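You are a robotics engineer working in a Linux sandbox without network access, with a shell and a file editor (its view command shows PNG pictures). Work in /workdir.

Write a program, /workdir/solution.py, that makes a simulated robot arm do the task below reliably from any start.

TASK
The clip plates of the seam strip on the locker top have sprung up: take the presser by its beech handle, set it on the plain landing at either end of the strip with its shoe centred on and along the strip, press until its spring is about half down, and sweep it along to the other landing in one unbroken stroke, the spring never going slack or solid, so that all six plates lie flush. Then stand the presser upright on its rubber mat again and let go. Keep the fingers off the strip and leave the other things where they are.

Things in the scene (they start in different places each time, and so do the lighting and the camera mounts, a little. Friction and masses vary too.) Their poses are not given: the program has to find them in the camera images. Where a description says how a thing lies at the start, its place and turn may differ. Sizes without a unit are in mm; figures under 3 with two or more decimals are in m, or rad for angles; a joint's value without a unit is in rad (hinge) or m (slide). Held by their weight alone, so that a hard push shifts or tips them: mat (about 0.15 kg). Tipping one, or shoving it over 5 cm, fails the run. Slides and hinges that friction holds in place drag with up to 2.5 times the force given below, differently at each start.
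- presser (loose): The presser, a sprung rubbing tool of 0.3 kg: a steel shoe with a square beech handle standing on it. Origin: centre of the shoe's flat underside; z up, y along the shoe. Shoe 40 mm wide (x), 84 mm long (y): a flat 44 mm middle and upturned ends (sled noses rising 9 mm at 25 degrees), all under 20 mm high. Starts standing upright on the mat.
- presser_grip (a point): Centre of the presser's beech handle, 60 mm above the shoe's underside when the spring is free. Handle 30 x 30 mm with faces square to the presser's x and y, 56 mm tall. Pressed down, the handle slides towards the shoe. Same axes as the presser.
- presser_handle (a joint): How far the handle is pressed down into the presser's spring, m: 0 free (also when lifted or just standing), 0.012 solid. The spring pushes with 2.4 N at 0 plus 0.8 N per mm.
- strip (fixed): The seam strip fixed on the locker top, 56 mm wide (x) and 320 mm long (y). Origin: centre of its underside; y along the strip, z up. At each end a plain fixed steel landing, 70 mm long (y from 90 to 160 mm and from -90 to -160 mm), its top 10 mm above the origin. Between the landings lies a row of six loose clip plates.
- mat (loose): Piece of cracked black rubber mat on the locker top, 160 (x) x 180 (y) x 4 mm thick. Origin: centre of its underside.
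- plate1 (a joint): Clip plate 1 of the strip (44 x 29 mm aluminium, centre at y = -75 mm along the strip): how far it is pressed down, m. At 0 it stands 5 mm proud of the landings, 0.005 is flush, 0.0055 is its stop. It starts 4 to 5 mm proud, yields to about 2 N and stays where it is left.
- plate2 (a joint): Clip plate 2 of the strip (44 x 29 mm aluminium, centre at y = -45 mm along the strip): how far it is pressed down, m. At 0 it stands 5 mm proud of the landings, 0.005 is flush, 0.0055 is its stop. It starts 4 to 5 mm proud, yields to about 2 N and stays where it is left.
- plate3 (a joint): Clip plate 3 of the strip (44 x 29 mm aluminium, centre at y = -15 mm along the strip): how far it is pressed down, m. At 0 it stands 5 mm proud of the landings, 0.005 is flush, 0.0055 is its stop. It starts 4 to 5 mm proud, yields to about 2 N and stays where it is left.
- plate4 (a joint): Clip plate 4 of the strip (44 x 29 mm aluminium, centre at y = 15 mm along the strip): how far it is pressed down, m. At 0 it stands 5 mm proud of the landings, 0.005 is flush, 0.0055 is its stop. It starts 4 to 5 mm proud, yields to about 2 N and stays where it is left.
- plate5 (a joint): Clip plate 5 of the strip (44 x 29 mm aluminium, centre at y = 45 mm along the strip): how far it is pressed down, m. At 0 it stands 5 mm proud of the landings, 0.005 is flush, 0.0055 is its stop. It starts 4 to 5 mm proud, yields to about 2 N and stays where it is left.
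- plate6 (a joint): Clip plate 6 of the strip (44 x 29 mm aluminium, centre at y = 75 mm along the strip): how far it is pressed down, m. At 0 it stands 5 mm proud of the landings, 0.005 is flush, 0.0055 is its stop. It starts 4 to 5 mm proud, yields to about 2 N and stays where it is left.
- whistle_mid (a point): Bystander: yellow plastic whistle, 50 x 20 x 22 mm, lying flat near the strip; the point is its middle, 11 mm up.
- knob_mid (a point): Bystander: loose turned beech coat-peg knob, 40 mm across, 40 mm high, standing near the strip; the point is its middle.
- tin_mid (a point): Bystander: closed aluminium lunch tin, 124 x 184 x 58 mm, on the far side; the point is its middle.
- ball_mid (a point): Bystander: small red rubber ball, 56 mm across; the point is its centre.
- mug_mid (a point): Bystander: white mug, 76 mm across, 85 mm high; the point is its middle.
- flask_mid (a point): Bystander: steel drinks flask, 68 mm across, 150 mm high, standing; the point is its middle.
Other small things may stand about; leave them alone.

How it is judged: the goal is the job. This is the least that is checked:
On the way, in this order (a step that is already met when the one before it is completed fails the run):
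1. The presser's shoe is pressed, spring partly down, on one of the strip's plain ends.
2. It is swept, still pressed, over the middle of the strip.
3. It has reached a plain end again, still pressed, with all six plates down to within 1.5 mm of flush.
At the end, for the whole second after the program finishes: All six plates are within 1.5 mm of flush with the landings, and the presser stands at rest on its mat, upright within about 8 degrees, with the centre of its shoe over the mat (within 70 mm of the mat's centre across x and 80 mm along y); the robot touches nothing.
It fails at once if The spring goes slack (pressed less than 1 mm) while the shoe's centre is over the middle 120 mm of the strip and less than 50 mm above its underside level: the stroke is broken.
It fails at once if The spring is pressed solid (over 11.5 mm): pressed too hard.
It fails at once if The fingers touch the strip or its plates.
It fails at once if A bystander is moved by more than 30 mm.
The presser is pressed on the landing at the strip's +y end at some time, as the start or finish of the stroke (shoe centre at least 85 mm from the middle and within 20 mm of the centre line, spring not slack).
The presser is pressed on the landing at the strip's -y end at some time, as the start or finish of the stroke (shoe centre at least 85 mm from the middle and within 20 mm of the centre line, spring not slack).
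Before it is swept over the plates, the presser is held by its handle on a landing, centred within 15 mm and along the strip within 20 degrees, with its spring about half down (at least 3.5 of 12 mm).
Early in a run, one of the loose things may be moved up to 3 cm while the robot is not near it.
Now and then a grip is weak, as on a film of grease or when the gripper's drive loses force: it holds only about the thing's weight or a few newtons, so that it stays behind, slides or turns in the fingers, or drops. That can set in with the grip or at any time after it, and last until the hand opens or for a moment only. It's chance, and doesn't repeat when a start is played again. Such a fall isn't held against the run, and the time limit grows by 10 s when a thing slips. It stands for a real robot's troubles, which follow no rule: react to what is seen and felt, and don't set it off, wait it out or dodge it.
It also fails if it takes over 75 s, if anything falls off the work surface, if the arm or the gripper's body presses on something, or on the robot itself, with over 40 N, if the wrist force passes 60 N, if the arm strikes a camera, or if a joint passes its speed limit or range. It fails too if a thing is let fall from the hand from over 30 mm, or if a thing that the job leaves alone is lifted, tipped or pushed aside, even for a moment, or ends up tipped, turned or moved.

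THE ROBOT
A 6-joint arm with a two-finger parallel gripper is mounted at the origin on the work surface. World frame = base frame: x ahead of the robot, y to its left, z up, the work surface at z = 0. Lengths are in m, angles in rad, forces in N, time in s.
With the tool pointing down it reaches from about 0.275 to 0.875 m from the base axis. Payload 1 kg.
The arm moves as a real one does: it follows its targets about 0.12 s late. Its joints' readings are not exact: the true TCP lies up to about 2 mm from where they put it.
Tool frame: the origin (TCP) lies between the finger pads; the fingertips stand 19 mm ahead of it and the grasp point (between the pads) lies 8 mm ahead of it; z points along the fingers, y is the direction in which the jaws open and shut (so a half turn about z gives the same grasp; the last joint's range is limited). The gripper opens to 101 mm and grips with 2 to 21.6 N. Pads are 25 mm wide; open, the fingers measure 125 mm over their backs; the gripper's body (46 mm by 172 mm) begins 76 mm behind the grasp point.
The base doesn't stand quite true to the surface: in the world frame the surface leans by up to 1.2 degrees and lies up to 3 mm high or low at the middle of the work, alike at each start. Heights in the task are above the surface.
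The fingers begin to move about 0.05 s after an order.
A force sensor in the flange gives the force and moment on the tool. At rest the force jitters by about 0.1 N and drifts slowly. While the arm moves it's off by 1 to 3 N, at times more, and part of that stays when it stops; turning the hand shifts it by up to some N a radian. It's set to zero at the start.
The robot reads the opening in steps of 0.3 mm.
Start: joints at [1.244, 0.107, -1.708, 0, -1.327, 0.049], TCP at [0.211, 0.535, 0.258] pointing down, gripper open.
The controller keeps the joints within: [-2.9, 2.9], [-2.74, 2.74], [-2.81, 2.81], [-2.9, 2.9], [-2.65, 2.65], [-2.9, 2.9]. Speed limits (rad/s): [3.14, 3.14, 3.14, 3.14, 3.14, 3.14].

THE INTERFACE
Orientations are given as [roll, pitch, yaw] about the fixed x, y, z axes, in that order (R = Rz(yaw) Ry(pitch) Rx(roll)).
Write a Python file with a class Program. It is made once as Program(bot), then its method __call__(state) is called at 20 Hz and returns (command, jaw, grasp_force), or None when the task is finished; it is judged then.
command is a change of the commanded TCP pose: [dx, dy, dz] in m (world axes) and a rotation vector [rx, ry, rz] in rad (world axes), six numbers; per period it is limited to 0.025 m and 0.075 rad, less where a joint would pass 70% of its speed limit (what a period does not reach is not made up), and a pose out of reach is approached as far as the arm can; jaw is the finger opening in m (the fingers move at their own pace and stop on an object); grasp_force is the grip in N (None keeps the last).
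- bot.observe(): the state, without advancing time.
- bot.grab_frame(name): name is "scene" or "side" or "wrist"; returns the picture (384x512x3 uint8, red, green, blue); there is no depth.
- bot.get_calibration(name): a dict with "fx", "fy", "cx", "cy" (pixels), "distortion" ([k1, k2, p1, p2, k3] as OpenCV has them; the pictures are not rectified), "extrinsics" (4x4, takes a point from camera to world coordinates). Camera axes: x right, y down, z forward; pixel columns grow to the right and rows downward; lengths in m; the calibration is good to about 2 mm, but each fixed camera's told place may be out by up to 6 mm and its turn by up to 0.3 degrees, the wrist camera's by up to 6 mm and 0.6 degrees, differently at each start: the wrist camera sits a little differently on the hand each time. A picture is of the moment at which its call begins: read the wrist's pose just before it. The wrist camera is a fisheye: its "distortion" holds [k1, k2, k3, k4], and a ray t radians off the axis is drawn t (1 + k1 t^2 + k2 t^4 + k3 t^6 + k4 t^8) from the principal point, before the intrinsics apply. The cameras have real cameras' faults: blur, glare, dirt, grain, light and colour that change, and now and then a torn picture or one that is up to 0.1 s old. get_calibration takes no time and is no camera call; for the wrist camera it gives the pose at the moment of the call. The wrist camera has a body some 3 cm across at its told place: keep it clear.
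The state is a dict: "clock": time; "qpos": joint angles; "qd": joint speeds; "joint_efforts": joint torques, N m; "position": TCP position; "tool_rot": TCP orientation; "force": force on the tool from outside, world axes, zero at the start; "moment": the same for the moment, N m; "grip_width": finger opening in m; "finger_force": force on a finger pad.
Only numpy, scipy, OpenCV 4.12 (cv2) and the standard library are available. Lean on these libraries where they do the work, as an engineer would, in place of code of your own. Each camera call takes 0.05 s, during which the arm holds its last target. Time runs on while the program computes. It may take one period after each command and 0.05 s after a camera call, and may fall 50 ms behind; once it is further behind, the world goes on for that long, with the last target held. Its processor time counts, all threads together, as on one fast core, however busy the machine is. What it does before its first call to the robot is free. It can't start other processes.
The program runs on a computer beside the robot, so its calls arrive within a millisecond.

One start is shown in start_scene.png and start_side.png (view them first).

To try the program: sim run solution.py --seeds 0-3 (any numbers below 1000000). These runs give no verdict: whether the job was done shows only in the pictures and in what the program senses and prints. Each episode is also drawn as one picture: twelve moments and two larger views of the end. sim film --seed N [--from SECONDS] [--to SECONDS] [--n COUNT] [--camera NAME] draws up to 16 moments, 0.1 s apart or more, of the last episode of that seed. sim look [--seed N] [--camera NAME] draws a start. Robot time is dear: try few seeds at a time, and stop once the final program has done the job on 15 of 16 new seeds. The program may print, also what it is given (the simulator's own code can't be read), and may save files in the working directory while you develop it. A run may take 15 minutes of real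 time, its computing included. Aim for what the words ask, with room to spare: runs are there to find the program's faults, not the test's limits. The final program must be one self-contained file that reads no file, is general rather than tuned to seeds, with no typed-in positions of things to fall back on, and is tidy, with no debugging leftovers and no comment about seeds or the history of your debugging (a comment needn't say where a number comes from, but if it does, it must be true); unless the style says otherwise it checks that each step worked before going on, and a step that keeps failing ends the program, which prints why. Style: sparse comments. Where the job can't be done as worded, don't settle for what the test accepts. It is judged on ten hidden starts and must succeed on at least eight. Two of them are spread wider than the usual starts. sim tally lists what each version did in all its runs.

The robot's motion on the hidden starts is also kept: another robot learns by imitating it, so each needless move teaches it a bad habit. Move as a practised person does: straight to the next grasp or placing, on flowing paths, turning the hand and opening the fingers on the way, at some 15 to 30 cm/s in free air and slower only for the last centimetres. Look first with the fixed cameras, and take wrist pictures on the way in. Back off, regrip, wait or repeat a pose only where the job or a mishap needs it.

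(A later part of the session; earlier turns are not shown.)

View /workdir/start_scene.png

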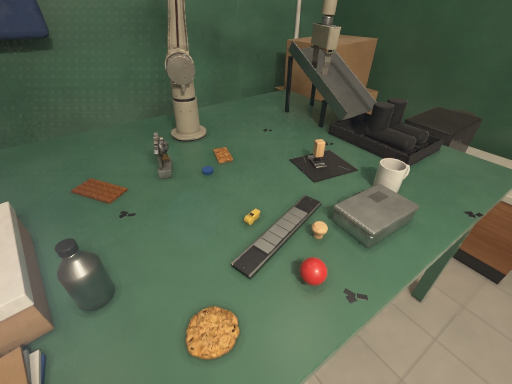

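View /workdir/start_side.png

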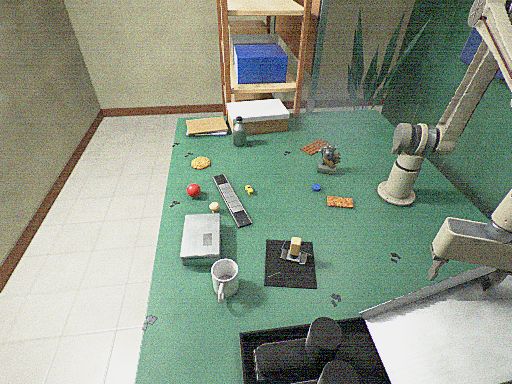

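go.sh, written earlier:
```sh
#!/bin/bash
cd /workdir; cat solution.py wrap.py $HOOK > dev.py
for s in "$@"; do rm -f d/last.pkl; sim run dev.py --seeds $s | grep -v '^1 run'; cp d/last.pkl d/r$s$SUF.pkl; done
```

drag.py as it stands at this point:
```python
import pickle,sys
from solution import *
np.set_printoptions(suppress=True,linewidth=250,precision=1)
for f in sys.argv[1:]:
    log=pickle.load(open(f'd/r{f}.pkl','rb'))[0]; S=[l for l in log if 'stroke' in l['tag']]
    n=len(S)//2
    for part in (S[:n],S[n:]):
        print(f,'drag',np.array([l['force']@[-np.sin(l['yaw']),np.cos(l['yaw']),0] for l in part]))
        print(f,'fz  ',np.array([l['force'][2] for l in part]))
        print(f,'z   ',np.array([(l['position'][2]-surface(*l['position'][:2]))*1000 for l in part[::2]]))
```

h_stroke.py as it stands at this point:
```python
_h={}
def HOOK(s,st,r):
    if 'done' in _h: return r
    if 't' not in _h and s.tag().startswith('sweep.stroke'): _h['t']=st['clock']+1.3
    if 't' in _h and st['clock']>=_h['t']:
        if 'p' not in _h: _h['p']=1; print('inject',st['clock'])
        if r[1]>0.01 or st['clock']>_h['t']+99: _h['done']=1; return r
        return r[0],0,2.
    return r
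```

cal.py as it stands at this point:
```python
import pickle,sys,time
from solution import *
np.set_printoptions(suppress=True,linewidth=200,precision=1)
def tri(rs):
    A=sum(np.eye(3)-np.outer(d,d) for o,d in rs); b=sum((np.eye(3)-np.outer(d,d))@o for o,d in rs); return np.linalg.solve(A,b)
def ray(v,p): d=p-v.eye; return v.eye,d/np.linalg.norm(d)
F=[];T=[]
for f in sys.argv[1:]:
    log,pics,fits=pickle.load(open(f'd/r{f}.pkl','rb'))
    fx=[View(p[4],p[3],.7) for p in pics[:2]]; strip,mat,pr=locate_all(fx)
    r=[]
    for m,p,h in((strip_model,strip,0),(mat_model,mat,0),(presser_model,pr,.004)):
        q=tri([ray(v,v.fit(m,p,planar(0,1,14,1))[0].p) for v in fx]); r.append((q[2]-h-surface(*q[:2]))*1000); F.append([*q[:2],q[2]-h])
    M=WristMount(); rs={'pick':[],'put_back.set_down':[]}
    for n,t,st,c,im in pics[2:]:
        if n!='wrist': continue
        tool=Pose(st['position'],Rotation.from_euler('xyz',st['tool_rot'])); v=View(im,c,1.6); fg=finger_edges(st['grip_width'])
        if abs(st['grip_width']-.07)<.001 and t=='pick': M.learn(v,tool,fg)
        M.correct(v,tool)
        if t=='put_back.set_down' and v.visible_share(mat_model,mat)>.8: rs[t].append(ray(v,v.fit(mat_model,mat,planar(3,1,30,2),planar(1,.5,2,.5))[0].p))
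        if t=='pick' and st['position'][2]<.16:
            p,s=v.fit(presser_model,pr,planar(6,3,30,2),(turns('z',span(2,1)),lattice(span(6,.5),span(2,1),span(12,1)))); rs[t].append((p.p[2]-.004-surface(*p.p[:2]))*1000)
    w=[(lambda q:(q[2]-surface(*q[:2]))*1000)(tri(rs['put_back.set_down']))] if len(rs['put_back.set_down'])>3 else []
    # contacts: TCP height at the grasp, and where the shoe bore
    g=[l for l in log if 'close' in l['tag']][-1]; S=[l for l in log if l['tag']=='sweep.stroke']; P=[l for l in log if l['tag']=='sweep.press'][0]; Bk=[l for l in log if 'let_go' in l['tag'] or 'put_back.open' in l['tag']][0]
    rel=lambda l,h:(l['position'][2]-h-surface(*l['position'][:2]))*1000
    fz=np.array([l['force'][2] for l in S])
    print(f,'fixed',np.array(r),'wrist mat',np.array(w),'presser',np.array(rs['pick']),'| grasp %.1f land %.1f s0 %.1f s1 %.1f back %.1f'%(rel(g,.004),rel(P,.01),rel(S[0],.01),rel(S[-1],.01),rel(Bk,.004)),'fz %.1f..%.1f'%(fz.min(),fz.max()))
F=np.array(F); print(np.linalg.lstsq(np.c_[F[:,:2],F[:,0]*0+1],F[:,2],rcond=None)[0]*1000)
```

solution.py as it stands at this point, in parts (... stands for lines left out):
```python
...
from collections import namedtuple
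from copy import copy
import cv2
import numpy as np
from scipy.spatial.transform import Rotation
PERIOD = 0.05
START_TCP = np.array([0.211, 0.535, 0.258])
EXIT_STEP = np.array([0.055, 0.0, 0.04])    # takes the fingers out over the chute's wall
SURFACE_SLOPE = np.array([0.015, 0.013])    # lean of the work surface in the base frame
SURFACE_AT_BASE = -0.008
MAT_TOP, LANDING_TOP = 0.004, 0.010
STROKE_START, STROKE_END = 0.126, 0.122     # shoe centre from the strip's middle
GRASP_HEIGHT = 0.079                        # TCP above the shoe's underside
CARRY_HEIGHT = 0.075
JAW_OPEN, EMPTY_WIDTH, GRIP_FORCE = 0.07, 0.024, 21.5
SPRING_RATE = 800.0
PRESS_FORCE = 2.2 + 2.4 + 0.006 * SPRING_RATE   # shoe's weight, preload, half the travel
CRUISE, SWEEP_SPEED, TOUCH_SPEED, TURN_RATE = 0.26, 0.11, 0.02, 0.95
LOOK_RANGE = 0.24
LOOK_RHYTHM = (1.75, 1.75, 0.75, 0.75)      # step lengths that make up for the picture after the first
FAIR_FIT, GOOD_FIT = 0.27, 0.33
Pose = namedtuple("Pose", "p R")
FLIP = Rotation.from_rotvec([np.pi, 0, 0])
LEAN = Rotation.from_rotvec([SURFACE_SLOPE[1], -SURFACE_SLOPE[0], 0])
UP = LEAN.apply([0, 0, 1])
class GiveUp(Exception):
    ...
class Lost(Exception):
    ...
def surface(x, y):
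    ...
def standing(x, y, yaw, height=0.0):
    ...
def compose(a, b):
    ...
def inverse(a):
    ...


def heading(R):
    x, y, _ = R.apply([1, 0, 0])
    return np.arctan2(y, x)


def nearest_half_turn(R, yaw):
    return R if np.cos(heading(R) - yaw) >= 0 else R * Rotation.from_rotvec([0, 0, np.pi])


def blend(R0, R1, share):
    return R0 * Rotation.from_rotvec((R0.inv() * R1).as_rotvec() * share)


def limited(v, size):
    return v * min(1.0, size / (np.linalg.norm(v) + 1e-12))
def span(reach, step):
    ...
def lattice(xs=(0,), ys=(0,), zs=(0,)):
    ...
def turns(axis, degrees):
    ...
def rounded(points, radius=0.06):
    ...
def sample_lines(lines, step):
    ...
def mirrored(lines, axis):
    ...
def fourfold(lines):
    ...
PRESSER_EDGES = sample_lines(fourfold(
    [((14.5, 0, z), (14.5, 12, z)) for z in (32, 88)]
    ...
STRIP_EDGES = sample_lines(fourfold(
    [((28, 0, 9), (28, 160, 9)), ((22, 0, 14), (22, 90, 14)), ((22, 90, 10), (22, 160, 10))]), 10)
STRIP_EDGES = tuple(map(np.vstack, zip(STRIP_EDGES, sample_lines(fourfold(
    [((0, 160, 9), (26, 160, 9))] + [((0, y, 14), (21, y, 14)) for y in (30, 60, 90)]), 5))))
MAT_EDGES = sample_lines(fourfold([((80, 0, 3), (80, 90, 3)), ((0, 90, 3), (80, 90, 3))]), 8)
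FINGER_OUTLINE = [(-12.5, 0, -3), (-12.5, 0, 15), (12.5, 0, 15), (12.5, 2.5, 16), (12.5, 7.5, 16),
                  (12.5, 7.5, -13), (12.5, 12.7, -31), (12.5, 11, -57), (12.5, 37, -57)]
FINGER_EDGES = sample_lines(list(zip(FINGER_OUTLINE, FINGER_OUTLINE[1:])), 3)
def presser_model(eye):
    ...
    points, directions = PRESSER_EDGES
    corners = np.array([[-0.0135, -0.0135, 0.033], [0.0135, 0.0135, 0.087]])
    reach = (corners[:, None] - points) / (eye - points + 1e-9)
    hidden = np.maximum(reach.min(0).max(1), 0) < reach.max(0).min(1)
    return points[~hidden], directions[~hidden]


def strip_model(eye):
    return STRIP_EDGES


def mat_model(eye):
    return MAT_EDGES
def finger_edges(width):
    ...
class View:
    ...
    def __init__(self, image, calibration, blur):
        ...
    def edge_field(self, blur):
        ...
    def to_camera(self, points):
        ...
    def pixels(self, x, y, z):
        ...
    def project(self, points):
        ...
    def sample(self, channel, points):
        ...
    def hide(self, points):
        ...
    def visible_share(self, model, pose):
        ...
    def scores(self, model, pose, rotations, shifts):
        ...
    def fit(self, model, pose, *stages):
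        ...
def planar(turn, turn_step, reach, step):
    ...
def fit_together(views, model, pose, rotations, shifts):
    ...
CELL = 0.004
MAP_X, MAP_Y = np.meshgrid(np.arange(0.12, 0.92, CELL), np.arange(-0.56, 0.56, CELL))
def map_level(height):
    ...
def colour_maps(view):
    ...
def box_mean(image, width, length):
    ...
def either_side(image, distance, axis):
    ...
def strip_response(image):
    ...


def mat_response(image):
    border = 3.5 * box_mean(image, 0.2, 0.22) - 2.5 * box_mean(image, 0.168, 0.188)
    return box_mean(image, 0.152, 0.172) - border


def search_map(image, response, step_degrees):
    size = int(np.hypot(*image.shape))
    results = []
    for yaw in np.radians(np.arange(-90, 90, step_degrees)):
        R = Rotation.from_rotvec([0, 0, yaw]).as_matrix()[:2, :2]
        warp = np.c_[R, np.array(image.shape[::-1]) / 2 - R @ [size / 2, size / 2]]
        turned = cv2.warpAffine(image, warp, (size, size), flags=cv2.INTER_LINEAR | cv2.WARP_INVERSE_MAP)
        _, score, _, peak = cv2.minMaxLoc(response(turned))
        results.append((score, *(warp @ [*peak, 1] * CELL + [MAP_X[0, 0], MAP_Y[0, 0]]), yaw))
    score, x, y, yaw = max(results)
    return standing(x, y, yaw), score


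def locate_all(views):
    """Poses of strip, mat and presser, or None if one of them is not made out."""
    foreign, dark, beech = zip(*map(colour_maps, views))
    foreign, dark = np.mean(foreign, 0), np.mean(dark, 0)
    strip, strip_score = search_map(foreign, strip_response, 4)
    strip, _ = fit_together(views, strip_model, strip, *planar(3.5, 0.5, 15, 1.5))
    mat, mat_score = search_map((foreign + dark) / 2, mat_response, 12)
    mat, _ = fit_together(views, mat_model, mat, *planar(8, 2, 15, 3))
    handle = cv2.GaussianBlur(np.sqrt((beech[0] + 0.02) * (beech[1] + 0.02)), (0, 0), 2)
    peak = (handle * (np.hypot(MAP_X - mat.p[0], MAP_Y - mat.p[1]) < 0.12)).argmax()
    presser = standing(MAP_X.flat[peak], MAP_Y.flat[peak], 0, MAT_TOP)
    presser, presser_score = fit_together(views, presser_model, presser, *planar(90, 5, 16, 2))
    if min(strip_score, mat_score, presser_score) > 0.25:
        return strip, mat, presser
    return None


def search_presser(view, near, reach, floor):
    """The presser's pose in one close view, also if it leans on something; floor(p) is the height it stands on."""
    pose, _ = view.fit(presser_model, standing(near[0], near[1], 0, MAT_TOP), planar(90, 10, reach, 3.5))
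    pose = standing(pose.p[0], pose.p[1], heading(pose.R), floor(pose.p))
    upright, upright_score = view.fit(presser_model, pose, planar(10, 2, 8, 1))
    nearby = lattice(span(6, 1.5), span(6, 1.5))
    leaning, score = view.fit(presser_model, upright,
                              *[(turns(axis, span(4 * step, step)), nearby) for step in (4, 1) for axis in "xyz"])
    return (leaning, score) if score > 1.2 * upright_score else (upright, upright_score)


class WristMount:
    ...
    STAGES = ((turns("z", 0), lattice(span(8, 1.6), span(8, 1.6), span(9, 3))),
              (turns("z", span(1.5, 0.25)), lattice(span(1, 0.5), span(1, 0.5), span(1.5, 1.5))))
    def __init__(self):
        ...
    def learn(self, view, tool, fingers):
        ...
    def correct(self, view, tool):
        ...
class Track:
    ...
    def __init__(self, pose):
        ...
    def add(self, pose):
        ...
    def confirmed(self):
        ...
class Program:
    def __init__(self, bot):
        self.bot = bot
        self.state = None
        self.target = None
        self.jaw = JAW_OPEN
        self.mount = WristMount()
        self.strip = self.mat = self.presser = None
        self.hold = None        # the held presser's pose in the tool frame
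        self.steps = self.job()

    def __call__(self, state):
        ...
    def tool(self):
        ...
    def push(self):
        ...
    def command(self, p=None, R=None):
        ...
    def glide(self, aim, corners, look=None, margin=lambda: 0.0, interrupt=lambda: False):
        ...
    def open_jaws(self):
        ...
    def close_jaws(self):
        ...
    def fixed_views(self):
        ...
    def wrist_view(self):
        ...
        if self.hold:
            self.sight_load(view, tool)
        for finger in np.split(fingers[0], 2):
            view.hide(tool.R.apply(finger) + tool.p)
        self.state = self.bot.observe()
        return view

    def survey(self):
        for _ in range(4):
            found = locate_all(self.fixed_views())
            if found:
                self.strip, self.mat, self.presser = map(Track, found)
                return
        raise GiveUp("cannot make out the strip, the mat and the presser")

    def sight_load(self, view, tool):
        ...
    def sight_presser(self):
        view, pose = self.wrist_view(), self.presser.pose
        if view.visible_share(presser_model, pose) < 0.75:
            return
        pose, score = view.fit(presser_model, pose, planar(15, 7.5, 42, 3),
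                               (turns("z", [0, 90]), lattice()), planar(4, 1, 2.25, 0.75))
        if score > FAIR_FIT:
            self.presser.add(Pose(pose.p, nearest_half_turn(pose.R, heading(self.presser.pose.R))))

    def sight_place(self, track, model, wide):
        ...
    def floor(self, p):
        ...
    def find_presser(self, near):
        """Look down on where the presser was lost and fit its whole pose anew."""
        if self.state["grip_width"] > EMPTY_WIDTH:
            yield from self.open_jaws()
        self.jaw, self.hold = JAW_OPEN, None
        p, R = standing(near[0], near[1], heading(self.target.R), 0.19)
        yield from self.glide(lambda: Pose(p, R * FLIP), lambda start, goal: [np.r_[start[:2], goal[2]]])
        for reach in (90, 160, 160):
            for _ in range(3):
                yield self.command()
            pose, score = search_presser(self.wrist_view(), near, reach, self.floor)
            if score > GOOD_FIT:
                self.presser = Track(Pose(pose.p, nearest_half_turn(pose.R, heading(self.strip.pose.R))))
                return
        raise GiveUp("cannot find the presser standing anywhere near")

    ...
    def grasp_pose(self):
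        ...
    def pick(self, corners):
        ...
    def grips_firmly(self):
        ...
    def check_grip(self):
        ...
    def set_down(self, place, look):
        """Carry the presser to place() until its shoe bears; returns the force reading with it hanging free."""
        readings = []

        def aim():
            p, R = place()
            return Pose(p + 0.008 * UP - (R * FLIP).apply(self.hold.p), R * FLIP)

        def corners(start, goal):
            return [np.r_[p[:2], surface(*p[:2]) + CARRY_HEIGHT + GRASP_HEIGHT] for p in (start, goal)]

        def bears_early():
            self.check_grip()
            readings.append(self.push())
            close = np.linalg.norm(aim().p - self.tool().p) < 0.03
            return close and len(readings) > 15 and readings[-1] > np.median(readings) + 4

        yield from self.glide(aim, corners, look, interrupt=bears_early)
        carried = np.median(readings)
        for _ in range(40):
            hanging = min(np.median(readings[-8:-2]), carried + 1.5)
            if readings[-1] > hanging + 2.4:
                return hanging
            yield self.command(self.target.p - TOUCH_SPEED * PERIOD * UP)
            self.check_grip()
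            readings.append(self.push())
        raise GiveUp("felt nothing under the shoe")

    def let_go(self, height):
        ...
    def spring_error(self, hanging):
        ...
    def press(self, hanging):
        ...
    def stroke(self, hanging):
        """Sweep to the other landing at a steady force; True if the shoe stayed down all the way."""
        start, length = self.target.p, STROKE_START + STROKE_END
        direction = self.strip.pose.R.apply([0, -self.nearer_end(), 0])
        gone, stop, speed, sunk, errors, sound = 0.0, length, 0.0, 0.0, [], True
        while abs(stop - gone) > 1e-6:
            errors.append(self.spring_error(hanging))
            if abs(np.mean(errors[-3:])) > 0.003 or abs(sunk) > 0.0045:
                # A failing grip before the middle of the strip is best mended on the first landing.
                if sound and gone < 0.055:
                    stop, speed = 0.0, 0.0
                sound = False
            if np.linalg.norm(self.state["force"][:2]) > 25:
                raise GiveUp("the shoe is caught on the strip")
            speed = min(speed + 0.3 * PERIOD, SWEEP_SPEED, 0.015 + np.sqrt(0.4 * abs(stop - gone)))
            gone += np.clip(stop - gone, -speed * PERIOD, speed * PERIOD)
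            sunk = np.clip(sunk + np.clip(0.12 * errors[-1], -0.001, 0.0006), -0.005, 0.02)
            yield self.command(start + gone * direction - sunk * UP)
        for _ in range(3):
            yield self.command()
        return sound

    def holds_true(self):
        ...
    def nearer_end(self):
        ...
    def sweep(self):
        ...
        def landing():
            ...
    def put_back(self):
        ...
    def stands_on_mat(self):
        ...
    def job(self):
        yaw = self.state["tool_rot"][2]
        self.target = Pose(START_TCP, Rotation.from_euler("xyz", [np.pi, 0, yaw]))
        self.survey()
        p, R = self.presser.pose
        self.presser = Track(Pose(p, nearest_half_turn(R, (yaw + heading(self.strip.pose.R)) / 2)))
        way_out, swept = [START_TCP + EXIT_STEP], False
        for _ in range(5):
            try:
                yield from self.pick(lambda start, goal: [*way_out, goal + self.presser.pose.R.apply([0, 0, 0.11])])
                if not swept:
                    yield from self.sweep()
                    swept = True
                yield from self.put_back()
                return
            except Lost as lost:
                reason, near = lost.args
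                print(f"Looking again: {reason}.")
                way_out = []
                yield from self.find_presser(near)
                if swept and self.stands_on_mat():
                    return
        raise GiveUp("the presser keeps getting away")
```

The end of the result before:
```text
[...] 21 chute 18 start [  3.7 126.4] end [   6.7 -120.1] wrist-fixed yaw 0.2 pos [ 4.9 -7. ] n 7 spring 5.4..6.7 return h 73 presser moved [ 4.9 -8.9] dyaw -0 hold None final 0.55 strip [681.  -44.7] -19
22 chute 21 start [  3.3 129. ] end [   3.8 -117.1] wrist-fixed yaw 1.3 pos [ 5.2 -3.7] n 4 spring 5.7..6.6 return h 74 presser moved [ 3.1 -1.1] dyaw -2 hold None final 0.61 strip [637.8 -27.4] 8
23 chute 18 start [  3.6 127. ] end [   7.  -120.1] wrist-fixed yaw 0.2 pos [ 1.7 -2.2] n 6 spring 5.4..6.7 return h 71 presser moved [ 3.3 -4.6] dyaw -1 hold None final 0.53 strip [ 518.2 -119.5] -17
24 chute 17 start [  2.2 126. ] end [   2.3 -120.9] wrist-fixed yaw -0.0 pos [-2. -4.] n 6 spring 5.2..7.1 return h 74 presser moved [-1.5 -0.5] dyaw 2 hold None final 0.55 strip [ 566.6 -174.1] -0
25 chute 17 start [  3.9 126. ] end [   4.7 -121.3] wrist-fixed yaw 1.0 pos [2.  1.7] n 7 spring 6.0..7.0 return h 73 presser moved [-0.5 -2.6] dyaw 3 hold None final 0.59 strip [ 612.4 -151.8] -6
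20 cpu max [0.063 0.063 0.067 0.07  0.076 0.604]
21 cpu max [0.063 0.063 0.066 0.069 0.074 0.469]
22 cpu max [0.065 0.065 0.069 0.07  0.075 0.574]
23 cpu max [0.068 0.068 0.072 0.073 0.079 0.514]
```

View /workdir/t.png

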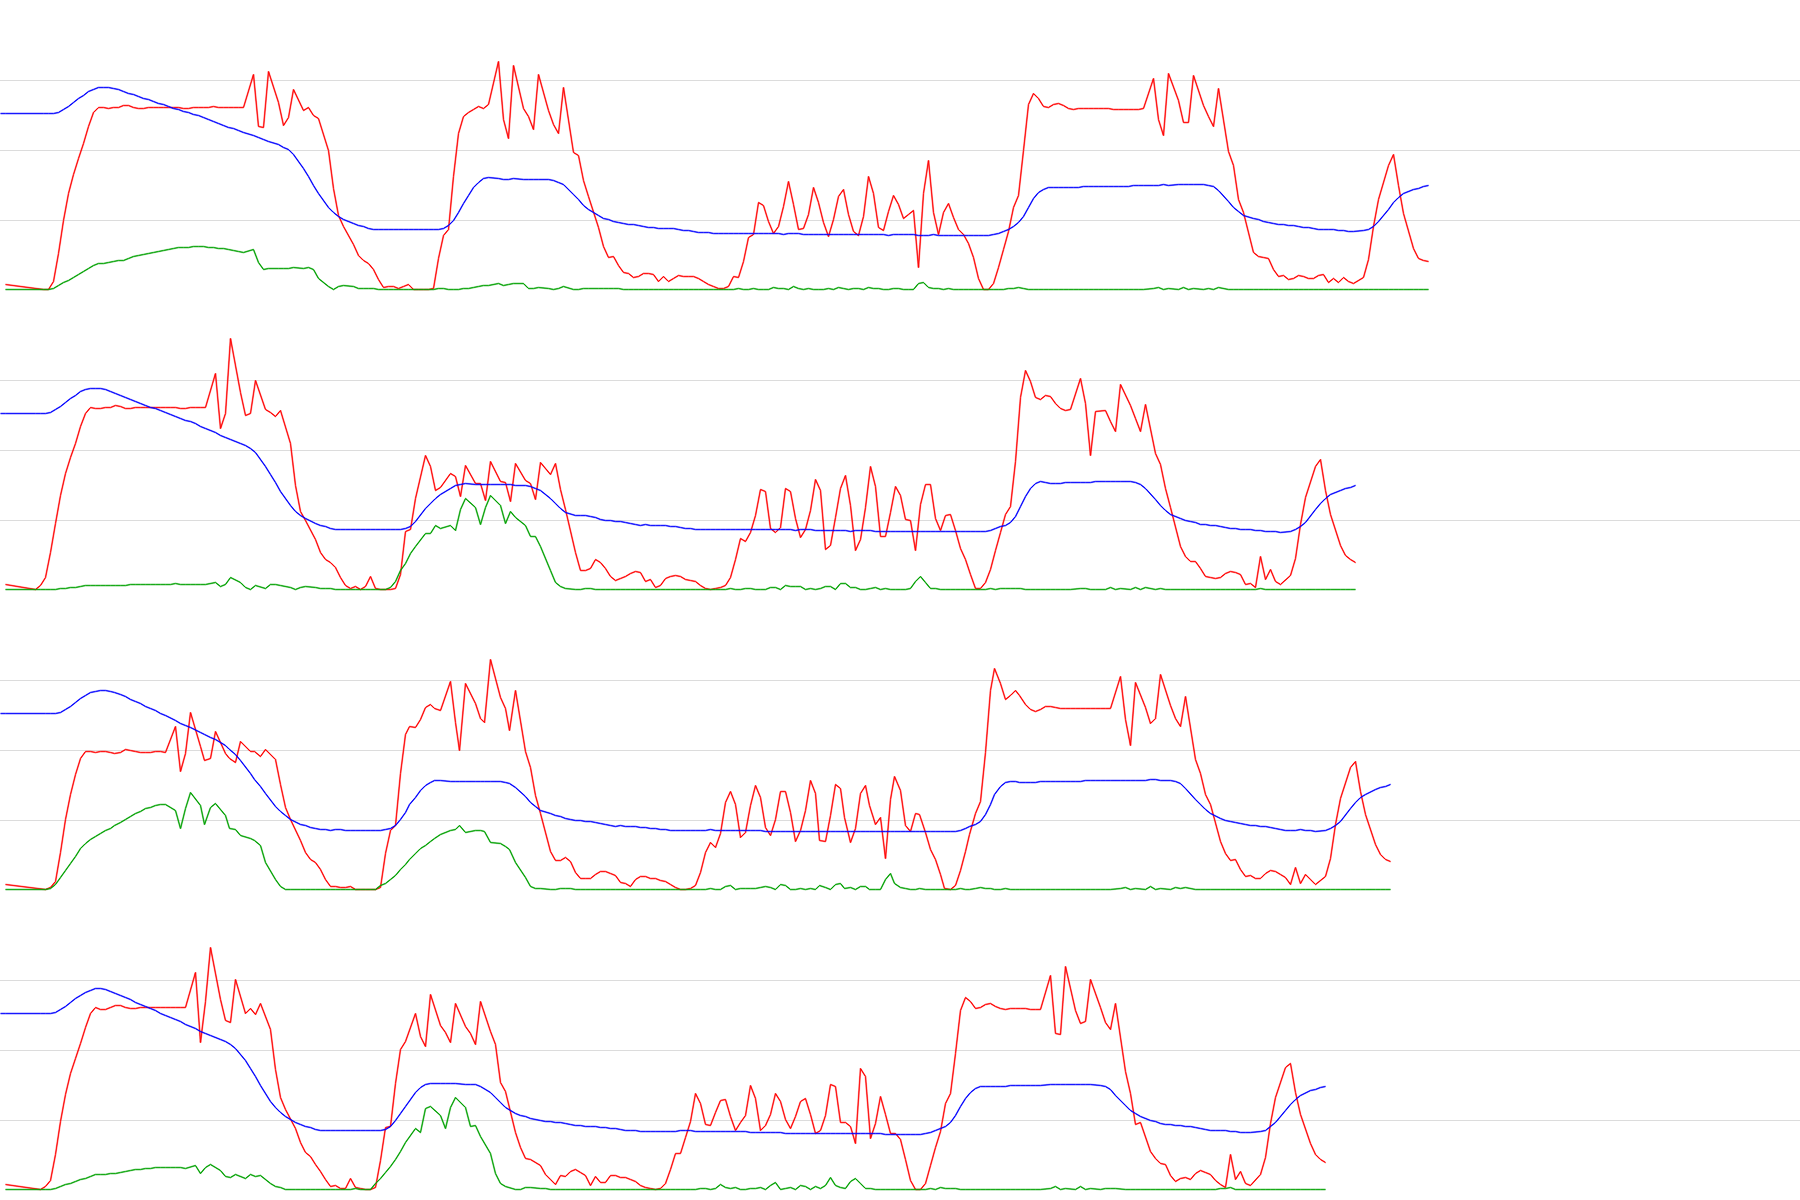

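```bash
cd /workdir; python3 - <<'E'
s=open('solution.py').read()
def rep(a,b):
    global s
    assert s.count(a)==1,a
    s=s.replace(a,b)
rep('''        direction = self.strip.pose.R.apply([0, -self.nearer_end(), 0])
        gone, stop, speed, sunk, errors, sound = 0.0, length, 0.0, 0.0, [], True
''','''        across, direction = self.strip.pose.R.apply([[1, 0, 0], [0, -self.nearer_end(), 0]])
        gone, stop, speed, sunk, aside = 0.0, length, 0.0, 0.0, 0.0
        errors, sound = [], True
''')
rep('''            yield self.command(start + gone * direction - sunk * UP)''','''            off_line = (compose(self.tool(), self.hold).p - self.strip.pose.p) @ across
            aside = np.clip(aside - 0.06 * off_line, -0.01, 0.01)
            yield self.command(start + gone * direction + aside * across - sunk * UP)''')
open('solution.py','w').write(s)
E
cat > h_pic.py <<'E'
_st=_P.stroke
def _two(s,h):
    s.last='ends'; s.bot.grab_frame('wrist')
    r=yield from _st(s,h)
    yield s.command()
    s.last='ends'; s.bot.grab_frame('wrist')
    return r
_P.stroke=_two
E
HOOK=h_pic.py SUF=p ./go.sh 20 21 22 25
cat > ends.py <<'E'
import pickle,sys
from solution import *
np.set_printoptions(suppress=True,linewidth=250,precision=1)
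ims=[]
for f in sys.argv[1:]:
    log,pics,fits=pickle.load(open(f'd/r{f}.pkl','rb')); L=log[-1]
    M=WristMount(); M.error=Pose(L['mount'],Rotation.from_rotvec([0,0,L['mroll']]))
    sf=[x for x in fits if x[1]=='strip_model']; st0=standing(*sf[-1][2][:2],sf[-1][3]); fx=locate_all([View(p[4],p[3],.7) for p in pics[:2]])
    E=[p for p in pics if p[0]=='wrist' and p[1] in('ends','sweep.stroke','sweep.press','sweep._two','_two.stroke')]
    for n,t,st,c,im in E:
        tool=Pose(st['position'],Rotation.from_euler('xyz',st['tool_rot'])); v=View(im,c,1.2); M.correct(v,tool)
        sm=lambda e:(lambda P,T:(P[P[:,2]<.02],T[P[:,2]<.02]))(*presser_model(e))
        pr,s=v.fit(sm,standing(*tool.p[:2],heading(tool.R),.01),planar(2,1,8,.5))
        v.hide(pr.R.apply(PRESSER_EDGES[0])+pr.p)
        for g in np.split(finger_edges(.03)[0],2): v.hide(tool.R.apply(g)+tool.p)
        P,T=STRIP_EDGES; P=P.copy()
        if n and st['clock']>E[0][2]['clock']: P[:,2]=np.minimum(P[:,2],.0095)
        sp,s2=v.fit(lambda e:(P,T),st0,planar(2,.25,8,.5))
        print(f,'shoe in strip frame',sp.R.inv().apply(pr.p-sp.p)[:2]*1000,'yaw %.1f'%np.degrees(heading(pr.R)-heading(sp.R)),'strip yaw used %.1f now %.1f fixed %.1f'%tuple(np.degrees([heading(st0.R),heading(sp.R),heading(fx[0].R)])))
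        ims.append(im[:,:,::-1])
cv2.imwrite('t.png',np.vstack([np.hstack(ims[i:i+4]) for i in range(0,len(ims),4)]))
E
python3 ends.py 20p 21p 22p 25p
```

View /workdir/t.png

```text
seed 20: ran (15.72 s, 0.27 s of it while the program computed)
  peaks (forces smoothed over 0.04 s; joint_speed as a share of its limit): {'wrist_N': 11.99, 'joint_speed': 0.2}
seed 20 drawn, picture: /workdir/pics/film_35_20.png
seed 21: ran (15.08 s, 0.33 s of it while the program computed)
  peaks (forces smoothed over 0.04 s; joint_speed as a share of its limit): {'wrist_N': 11.4, 'joint_speed': 0.39}
seed 21 drawn, picture: /workdir/pics/film_36_21.png
seed 22: ran (15.32 s, 0.33 s of it while the program computed)
  peaks (forces smoothed over 0.04 s; joint_speed as a share of its limit): {'wrist_N': 10.46, 'joint_speed': 0.53}
seed 22 drawn, picture: /workdir/pics/film_37_22.png
seed 25: ran (15.54 s, 0.34 s of it while the program computed)
  peaks (forces smoothed over 0.04 s; joint_speed as a share of its limit): {'wrist_N': 10.45, 'joint_speed': 0.37}
seed 25 drawn, picture: /workdir/pics/film_38_25.png
20p shoe in strip frame [  1.4 125.1] yaw -1.2 strip yaw used 1.2 now 1.5 fixed 0.5
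20p shoe in strip frame [   0.8 -129.8] yaw -2.0 strip yaw used 1.2 now 2.2 fixed 0.5
21p shoe in strip frame [  4.3 126.8] yaw 0.6 strip yaw used -18.8 now -18.3 fixed -19.0
21p shoe in strip frame [   1.4 -121.9] yaw 0.4 strip yaw used -18.8 now -18.0 fixed -19.0
22p shoe in strip frame [  2.5 128.6] yaw 0.7 strip yaw used 7.7 now 7.7 fixed 6.5
22p shoe in strip frame [   2.9 -121.1] yaw 0.4 strip yaw used 7.7 now 8.0 fixed 6.5
25p shoe in strip frame [  3.6 127.4] yaw 1.1 strip yaw used -5.0 now -5.3 fixed -6.5
25p shoe in strip frame [   3.7 -121.8] yaw 0.1 strip yaw used -5.0 now -5.3 fixed -6.5
```

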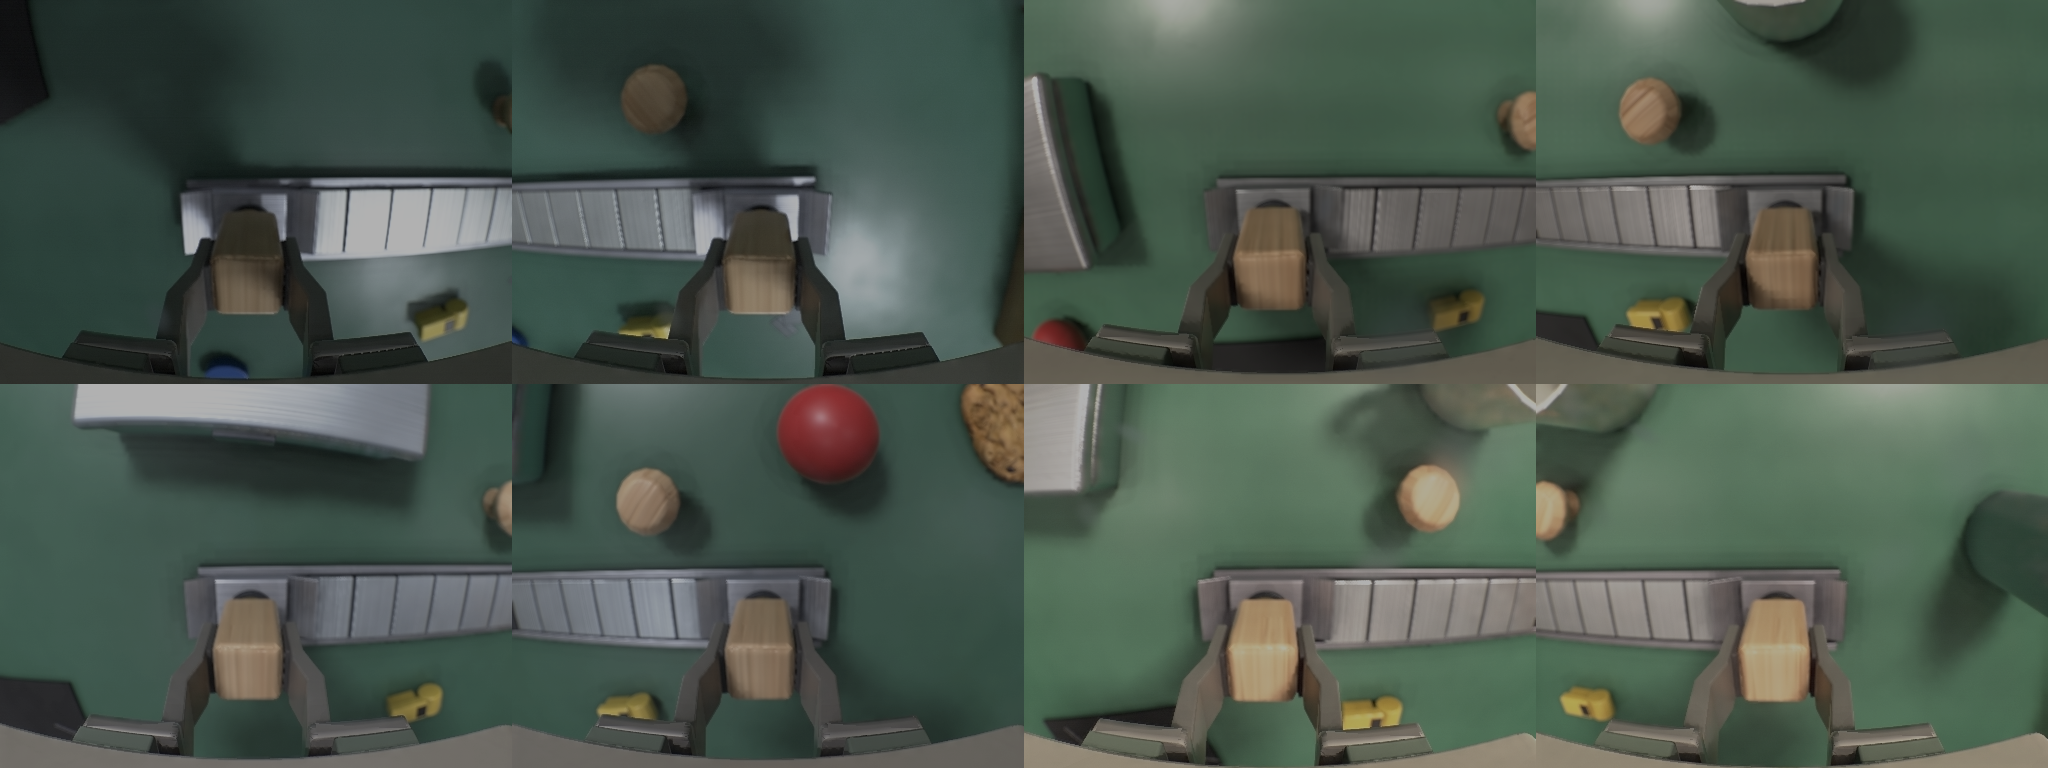

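```bash
cd /workdir; python3 - <<'E'
s=open('solution.py').read()
def rep(a,b):
    global s
    assert s.count(a)==1,a
    s=s.replace(a,b)
rep('''            self.presser.add(Pose(pose.p, nearest_half_turn(pose.R, heading(self.presser.pose.R))))''',
'''            crosswise = (self.presser.pose.R.inv() * pose.R).magnitude() > 1
            self.presser.add(self.handy(pose) if crosswise else pose)''')
rep('''def nearest_half_turn(R, yaw):
    return R if np.cos(heading(R) - yaw) >= 0 else R * Rotation.from_rotvec([0, 0, np.pi])


''','')
rep("self.presser = Track(Pose(pose.p, nearest_half_turn(pose.R, heading(self.strip.pose.R))))","self.presser = Track(self.handy(pose))")
rep('''    def survey(self):''','''    def handy(self, presser):
        """Of the presser's two like poses, the one that needs less turning between the start and the strip."""
        middle = (self.start_yaw + heading(self.strip.pose.R)) / 2
        if np.cos(heading(presser.R) - middle) >= 0:
            return presser
        return Pose(presser.p, presser.R * Rotation.from_rotvec([0, 0, np.pi]))

    def survey(self):''')
rep('''                self.strip, self.mat, self.presser = map(Track, found)
''','''                strip, mat, presser = found
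                self.strip, self.mat = Track(strip), Track(mat)
                self.presser = Track(self.handy(presser))
''')
rep('''        yaw = self.state["tool_rot"][2]
        self.target = Pose(START_TCP, Rotation.from_euler("xyz", [np.pi, 0, yaw]))
        self.survey()
        p, R = self.presser.pose
        self.presser = Track(Pose(p, nearest_half_turn(R, (yaw + heading(self.strip.pose.R)) / 2)))
''','''        self.survey()
''')
rep('''        self.state = None
        self.target = None
''','''        self.state = bot.observe()
        self.start_yaw = self.state["tool_rot"][2]
        self.target = Pose(START_TCP, Rotation.from_euler("xyz", [np.pi, 0, self.start_yaw]))
''')
rep('''        yield from self.glide(aim, corners, look, interrupt=bears_early)
''','''        if not (yield from self.glide(aim, corners, look, interrupt=bears_early)):
            yield self.command(self.tool().p)
''')
rep("or abs(sunk) > 0.0045:","or not -0.0028 < sunk < 0.0045:")
rep("-0.001, 0.0006), -0.005, 0.02)","-0.001, 0.0006), -0.003, 0.02)")
open('solution.py','w').write(s)
E
cat > stress.py <<'E'
import pickle,sys,glob
from solution import *
import solution
from multiprocessing import Pool
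cv2.setNumThreads(1)
def job(f):
    o=pickle.load(open(f,'rb'))
    fr=[(o[n][0],o[n+'_cal']) for n in('scene','side')] if isinstance(o,dict) else [(p[4],p[3]) for p in o[1][:2]]
    ref=locate_all([View(*a,.7) for a in fr]); rng=np.random.default_rng(len(f)+ord(f[-5])); out=[]
    if ref is None: return f,'REF NONE'
    for k in range(8):
        vs=[];ps=[]
        for im,c in fr:
            g=np.exp(rng.uniform(-.6,.45)); cast=np.exp(rng.uniform(-.13,.13,3)); ps.append((round(g,2),cast.round(2)))
            vs.append(View(np.clip(im*g*cast+rng.normal(0,5,im.shape),0,255),c,.7))
        r=locate_all(vs)
        if r is None: out.append(('none',ps)); continue
        e=[np.linalg.norm(a.p-b.p)*1000 for a,b in zip(r,ref)]; dy=(np.degrees(heading(r[2].R)-heading(ref[2].R))+90)%180-90
        if max(e)>10 or abs(dy)>12: out.append((np.round(e),round(dy),ps))
    return f,out
fs=sorted(glob.glob('d/s*.pkl'))+[f'd/r{i}.pkl' for i in ('12t',20,21,22,23,24,25)]
with Pool(4) as p:
    for r in p.map(job,fs): print(*r)
E
python3 stress.py
```

```text
d/s0.pkl []
d/s1.pkl [(array([647.,   0.,   0.]), 0, [(np.float64(1.25), array([1.1 , 0.97, 1.11])), (np.float64(0.7), array([1.05, 1.07, 0.89]))])]
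d/s10.pkl [(array([575.,   0.,   0.]), 0, [(np.float64(1.25), array([1.1 , 0.97, 1.11])), (np.float64(0.7), array([1.05, 1.07, 0.89]))])]
d/s11.pkl [(array([665.,   0.,   1.]), 0, [(np.float64(1.41), array([1.12, 0.88, 1.01])), (np.float64(1.46), array([1.12, 0.9 , 1.05]))]), (array([665.,   1.,   1.]), 0, [(np.float64(1.33), array([1.08, 1.02, 1.05])), (np.float64(1.47), array([1.02, 1.05, 1.03]))])]
d/s2.pkl []
d/s3.pkl []
d/s4.pkl []
d/s5.pkl []
d/s6.pkl []
d/s7.pkl []
d/s8.pkl [(array([693.,   0.,   1.]), 0, [(np.float64(1.48), array([1.01, 0.89, 0.95])), (np.float64(1.07), array([0.92, 0.89, 1.05]))])]
d/s9.pkl []
d/r12t.pkl [(array([632.,   0.,   1.]), 0, [(np.float64(1.57), array([1.07, 0.94, 1.  ])), (np.float64(1.23), array([0.88, 0.88, 1.07]))]), (array([632.,   0.,   1.]), 0, [(np.float64(0.65), array([0.96, 0.98, 0.92])), (np.float64(1.0), array([0.92, 0.97, 1.04]))]), (array([632.,   0.,   0.]), 0, [(np.float64(1.44), array([1.03, 0.89, 0.98])), (np.float64(0.98), array([1.12, 1.13, 1.12]))])]
d/r20.pkl []
d/r21.pkl []
d/r22.pkl []
d/r23.pkl []
d/r24.pkl []
d/r25.pkl []
```

```bash
cd /workdir; python3 - <<'E'
s=open('solution.py').read()
a=s.index("def search_map"); b=s.index("def search_presser")
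s=s[:a]+'''def search_map(image, response, step_degrees):
    size = int(np.hypot(*image.shape))
    results = []
    for yaw in np.radians(np.arange(-90, 90, step_degrees)):
        R = Rotation.from_rotvec([0, 0, yaw]).as_matrix()[:2, :2]
        warp = np.c_[R, np.array(image.shape[::-1]) / 2 - R @ [size / 2, size / 2]]
        turned = cv2.warpAffine(image, warp, (size, size), flags=cv2.INTER_LINEAR | cv2.WARP_INVERSE_MAP, borderValue=1)
        _, score, _, peak = cv2.minMaxLoc(response(turned))
        results.append((score, *(warp @ [*peak, 1] * CELL + [MAP_X[0, 0], MAP_Y[0, 0]]), yaw))
    _, x, y, yaw = max(results)
    return standing(x, y, yaw)


def locate_all(views):
    """Poses of strip, mat and presser, or None if the edges do not bear one of them out."""
    foreign, dark, beech = zip(*map(colour_maps, views))
    foreign, dark = np.mean(foreign, 0), np.mean(dark, 0)
    strip = search_map(foreign, strip_response, 4)
    strip, strip_score = fit_together(views, strip_model, strip, *planar(3.5, 0.5, 15, 1.5))
    mat = search_map((foreign + dark) / 2, mat_response, 12)
    mat, mat_score = fit_together(views, mat_model, mat, *planar(8, 2, 15, 3))
    handle = cv2.GaussianBlur(np.sqrt((beech[0] + 0.02) * (beech[1] + 0.02)), (0, 0), 2)
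    peak = (handle * (np.hypot(MAP_X - mat.p[0], MAP_Y - mat.p[1]) < 0.12)).argmax()
    presser = standing(MAP_X.flat[peak], MAP_Y.flat[peak], 0, MAT_TOP)
    presser, presser_score = fit_together(views, presser_model, presser, *planar(90, 5, 16, 2))
    if min(strip_score, mat_score, presser_score) > FAIR_FIT:
        return strip, mat, presser
    return None


'''+s[b:]
open('solution.py','w').write(s)
E
python3 stress.py | grep -v '\[\]$'
cat > marg.py <<'E'
import pickle,glob
from solution import *
import solution
def best(image,resp,step,avoid=None):
    size=int(np.hypot(*image.shape)); b=-9
    for yaw in np.radians(np.arange(-90,90,step)):
        R=Rotation.from_rotvec([0,0,yaw]).as_matrix()[:2,:2]; warp=np.c_[R,np.array(image.shape[::-1])/2-R@[size/2,size/2]]
        r=resp(cv2.warpAffine(image,warp,(size,size),flags=cv2.INTER_LINEAR|cv2.WARP_INVERSE_MAP,borderValue=1))
        if avoid is not None:
            c=R.T@((avoid[:2]-[MAP_X[0,0],MAP_Y[0,0]])/CELL-warp[:,2]); cv2.circle(r,tuple(np.int32(c)),40,-9,-1)
        b=max(b,r.max())
    return b
of=solution.fit_together; sc=[]
def ft(*a): r=of(*a); sc.append(r[1]); return r
solution.fit_together=ft
for f in sorted(glob.glob('d/s*.pkl'))+[f'd/r{i}.pkl' for i in ('12t',20,21,22,23,24,25)]:
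    o=pickle.load(open(f,'rb')); fr=[(o[n][0],o[n+'_cal']) for n in('scene','side')] if isinstance(o,dict) else [(p[4],p[3]) for p in o[1][:2]]
    vs=[View(*a,.7) for a in fr]; sc.clear(); s,m,p=locate_all(vs); fo,da,be=zip(*map(colour_maps,vs)); fo,da=np.mean(fo,0),np.mean(da,0)
    print(f,'strip %.2f/%.2f mat %.2f/%.2f'%(best(fo,strip_response,4),best(fo,strip_response,4,s.p),best((fo+da)/2,mat_response,12),best((fo+da)/2,mat_response,12,m.p)),np.round(sc,2))
E
python3 marg.py
```

```text
d/s0.pkl REF NONE
d/s1.pkl [('none', [(np.float64(1.13), array([0.99, 1.09, 0.96])), (np.float64(0.64), array([0.98, 0.92, 0.95]))]), ('none', [(np.float64(0.7), array([0.96, 1.13, 0.98])), (np.float64(0.83), array([1.07, 1.1 , 1.07]))]), ('none', [(np.float64(0.82), array([0.94, 1.1 , 0.94])), (np.float64(0.73), array([0.94, 1.03, 0.94]))]), ('none', [(np.float64(0.97), array([0.94, 0.95, 1.07])), (np.float64(0.82), array([0.94, 1.02, 0.99]))]), ('none', [(np.float64(0.73), array([1.11, 1.03, 0.9 ])), (np.float64(0.9), array([1.08, 1.07, 0.94]))]), ('none', [(np.float64(1.25), array([1.1 , 0.97, 1.11])), (np.float64(0.7), array([1.05, 1.07, 0.89]))]), ('none', [(np.float64(1.19), array([0.99, 0.95, 1.02])), (np.float64(1.26), array([0.94, 1.06, 0.97]))])]
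d/s9.pkl REF NONE
d/r12t.pkl REF NONE
Traceback (most recent call last):
  File "/workdir/marg.py", line 18, in <module>
    vs=[View(*a,.7) for a in fr]; sc.clear(); s,m,p=locate_all(vs); fo,da,be=zip(*map(colour_maps,vs)); fo,da=np.mean(fo,0),np.mean(da,0)
                                              ^^^^^
TypeError: cannot unpack non-iterable NoneType object
```

```bash
cd /workdir; sed -i 's/^of=solution.fit_together/solution.FAIR_FIT=0;of=solution.fit_together/' marg.py; python3 marg.py
```

```text
d/s0.pkl strip 0.62/0.24 mat 0.48/0.45 [0.45 0.16 0.18]
d/s1.pkl strip 0.55/0.26 mat 0.48/0.48 [0.47 0.62 0.47]
d/s10.pkl strip 0.52/0.24 mat 0.49/0.48 [0.41 0.63 0.47]
d/s11.pkl strip 0.61/0.27 mat 0.54/0.48 [0.48 0.65 0.45]
d/s2.pkl strip 0.80/0.25 mat 0.63/0.48 [0.5  0.69 0.59]
d/s3.pkl strip 0.80/0.29 mat 0.62/0.48 [0.46 0.61 0.56]
d/s4.pkl strip 0.59/0.34 mat 0.57/0.46 [0.52 0.6  0.39]
d/s5.pkl strip 0.75/0.24 mat 0.61/0.48 [0.53 0.63 0.48]
d/s6.pkl strip 0.62/0.25 mat 0.57/0.48 [0.43 0.57 0.44]
d/s7.pkl strip 0.68/0.23 mat 0.60/0.47 [0.47 0.65 0.52]
d/s8.pkl strip 0.53/0.25 mat 0.54/0.48 [0.47 0.72 0.51]
d/s9.pkl strip 0.57/0.24 mat 0.48/0.45 [0.51 0.1  0.09]
d/r12t.pkl strip 0.46/0.27 mat 0.47/0.47 [0.52 0.12 0.03]
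d/r20.pkl strip 0.60/0.30 mat 0.60/0.48 [0.49 0.6  0.49]
d/r21.pkl strip 0.73/0.27 mat 0.50/0.46 [0.4  0.59 0.45]
d/r22.pkl strip 0.72/0.28 mat 0.67/0.48 [0.52 0.59 0.57]
d/r23.pkl strip 0.88/0.35 mat 0.68/0.48 [0.47 0.67 0.44]
d/r24.pkl strip 0.76/0.27 mat 0.58/0.48 [0.5  0.59 0.5 ]
d/r25.pkl strip 0.77/0.27 mat 0.63/0.47 [0.46 0.63 0.55]
```

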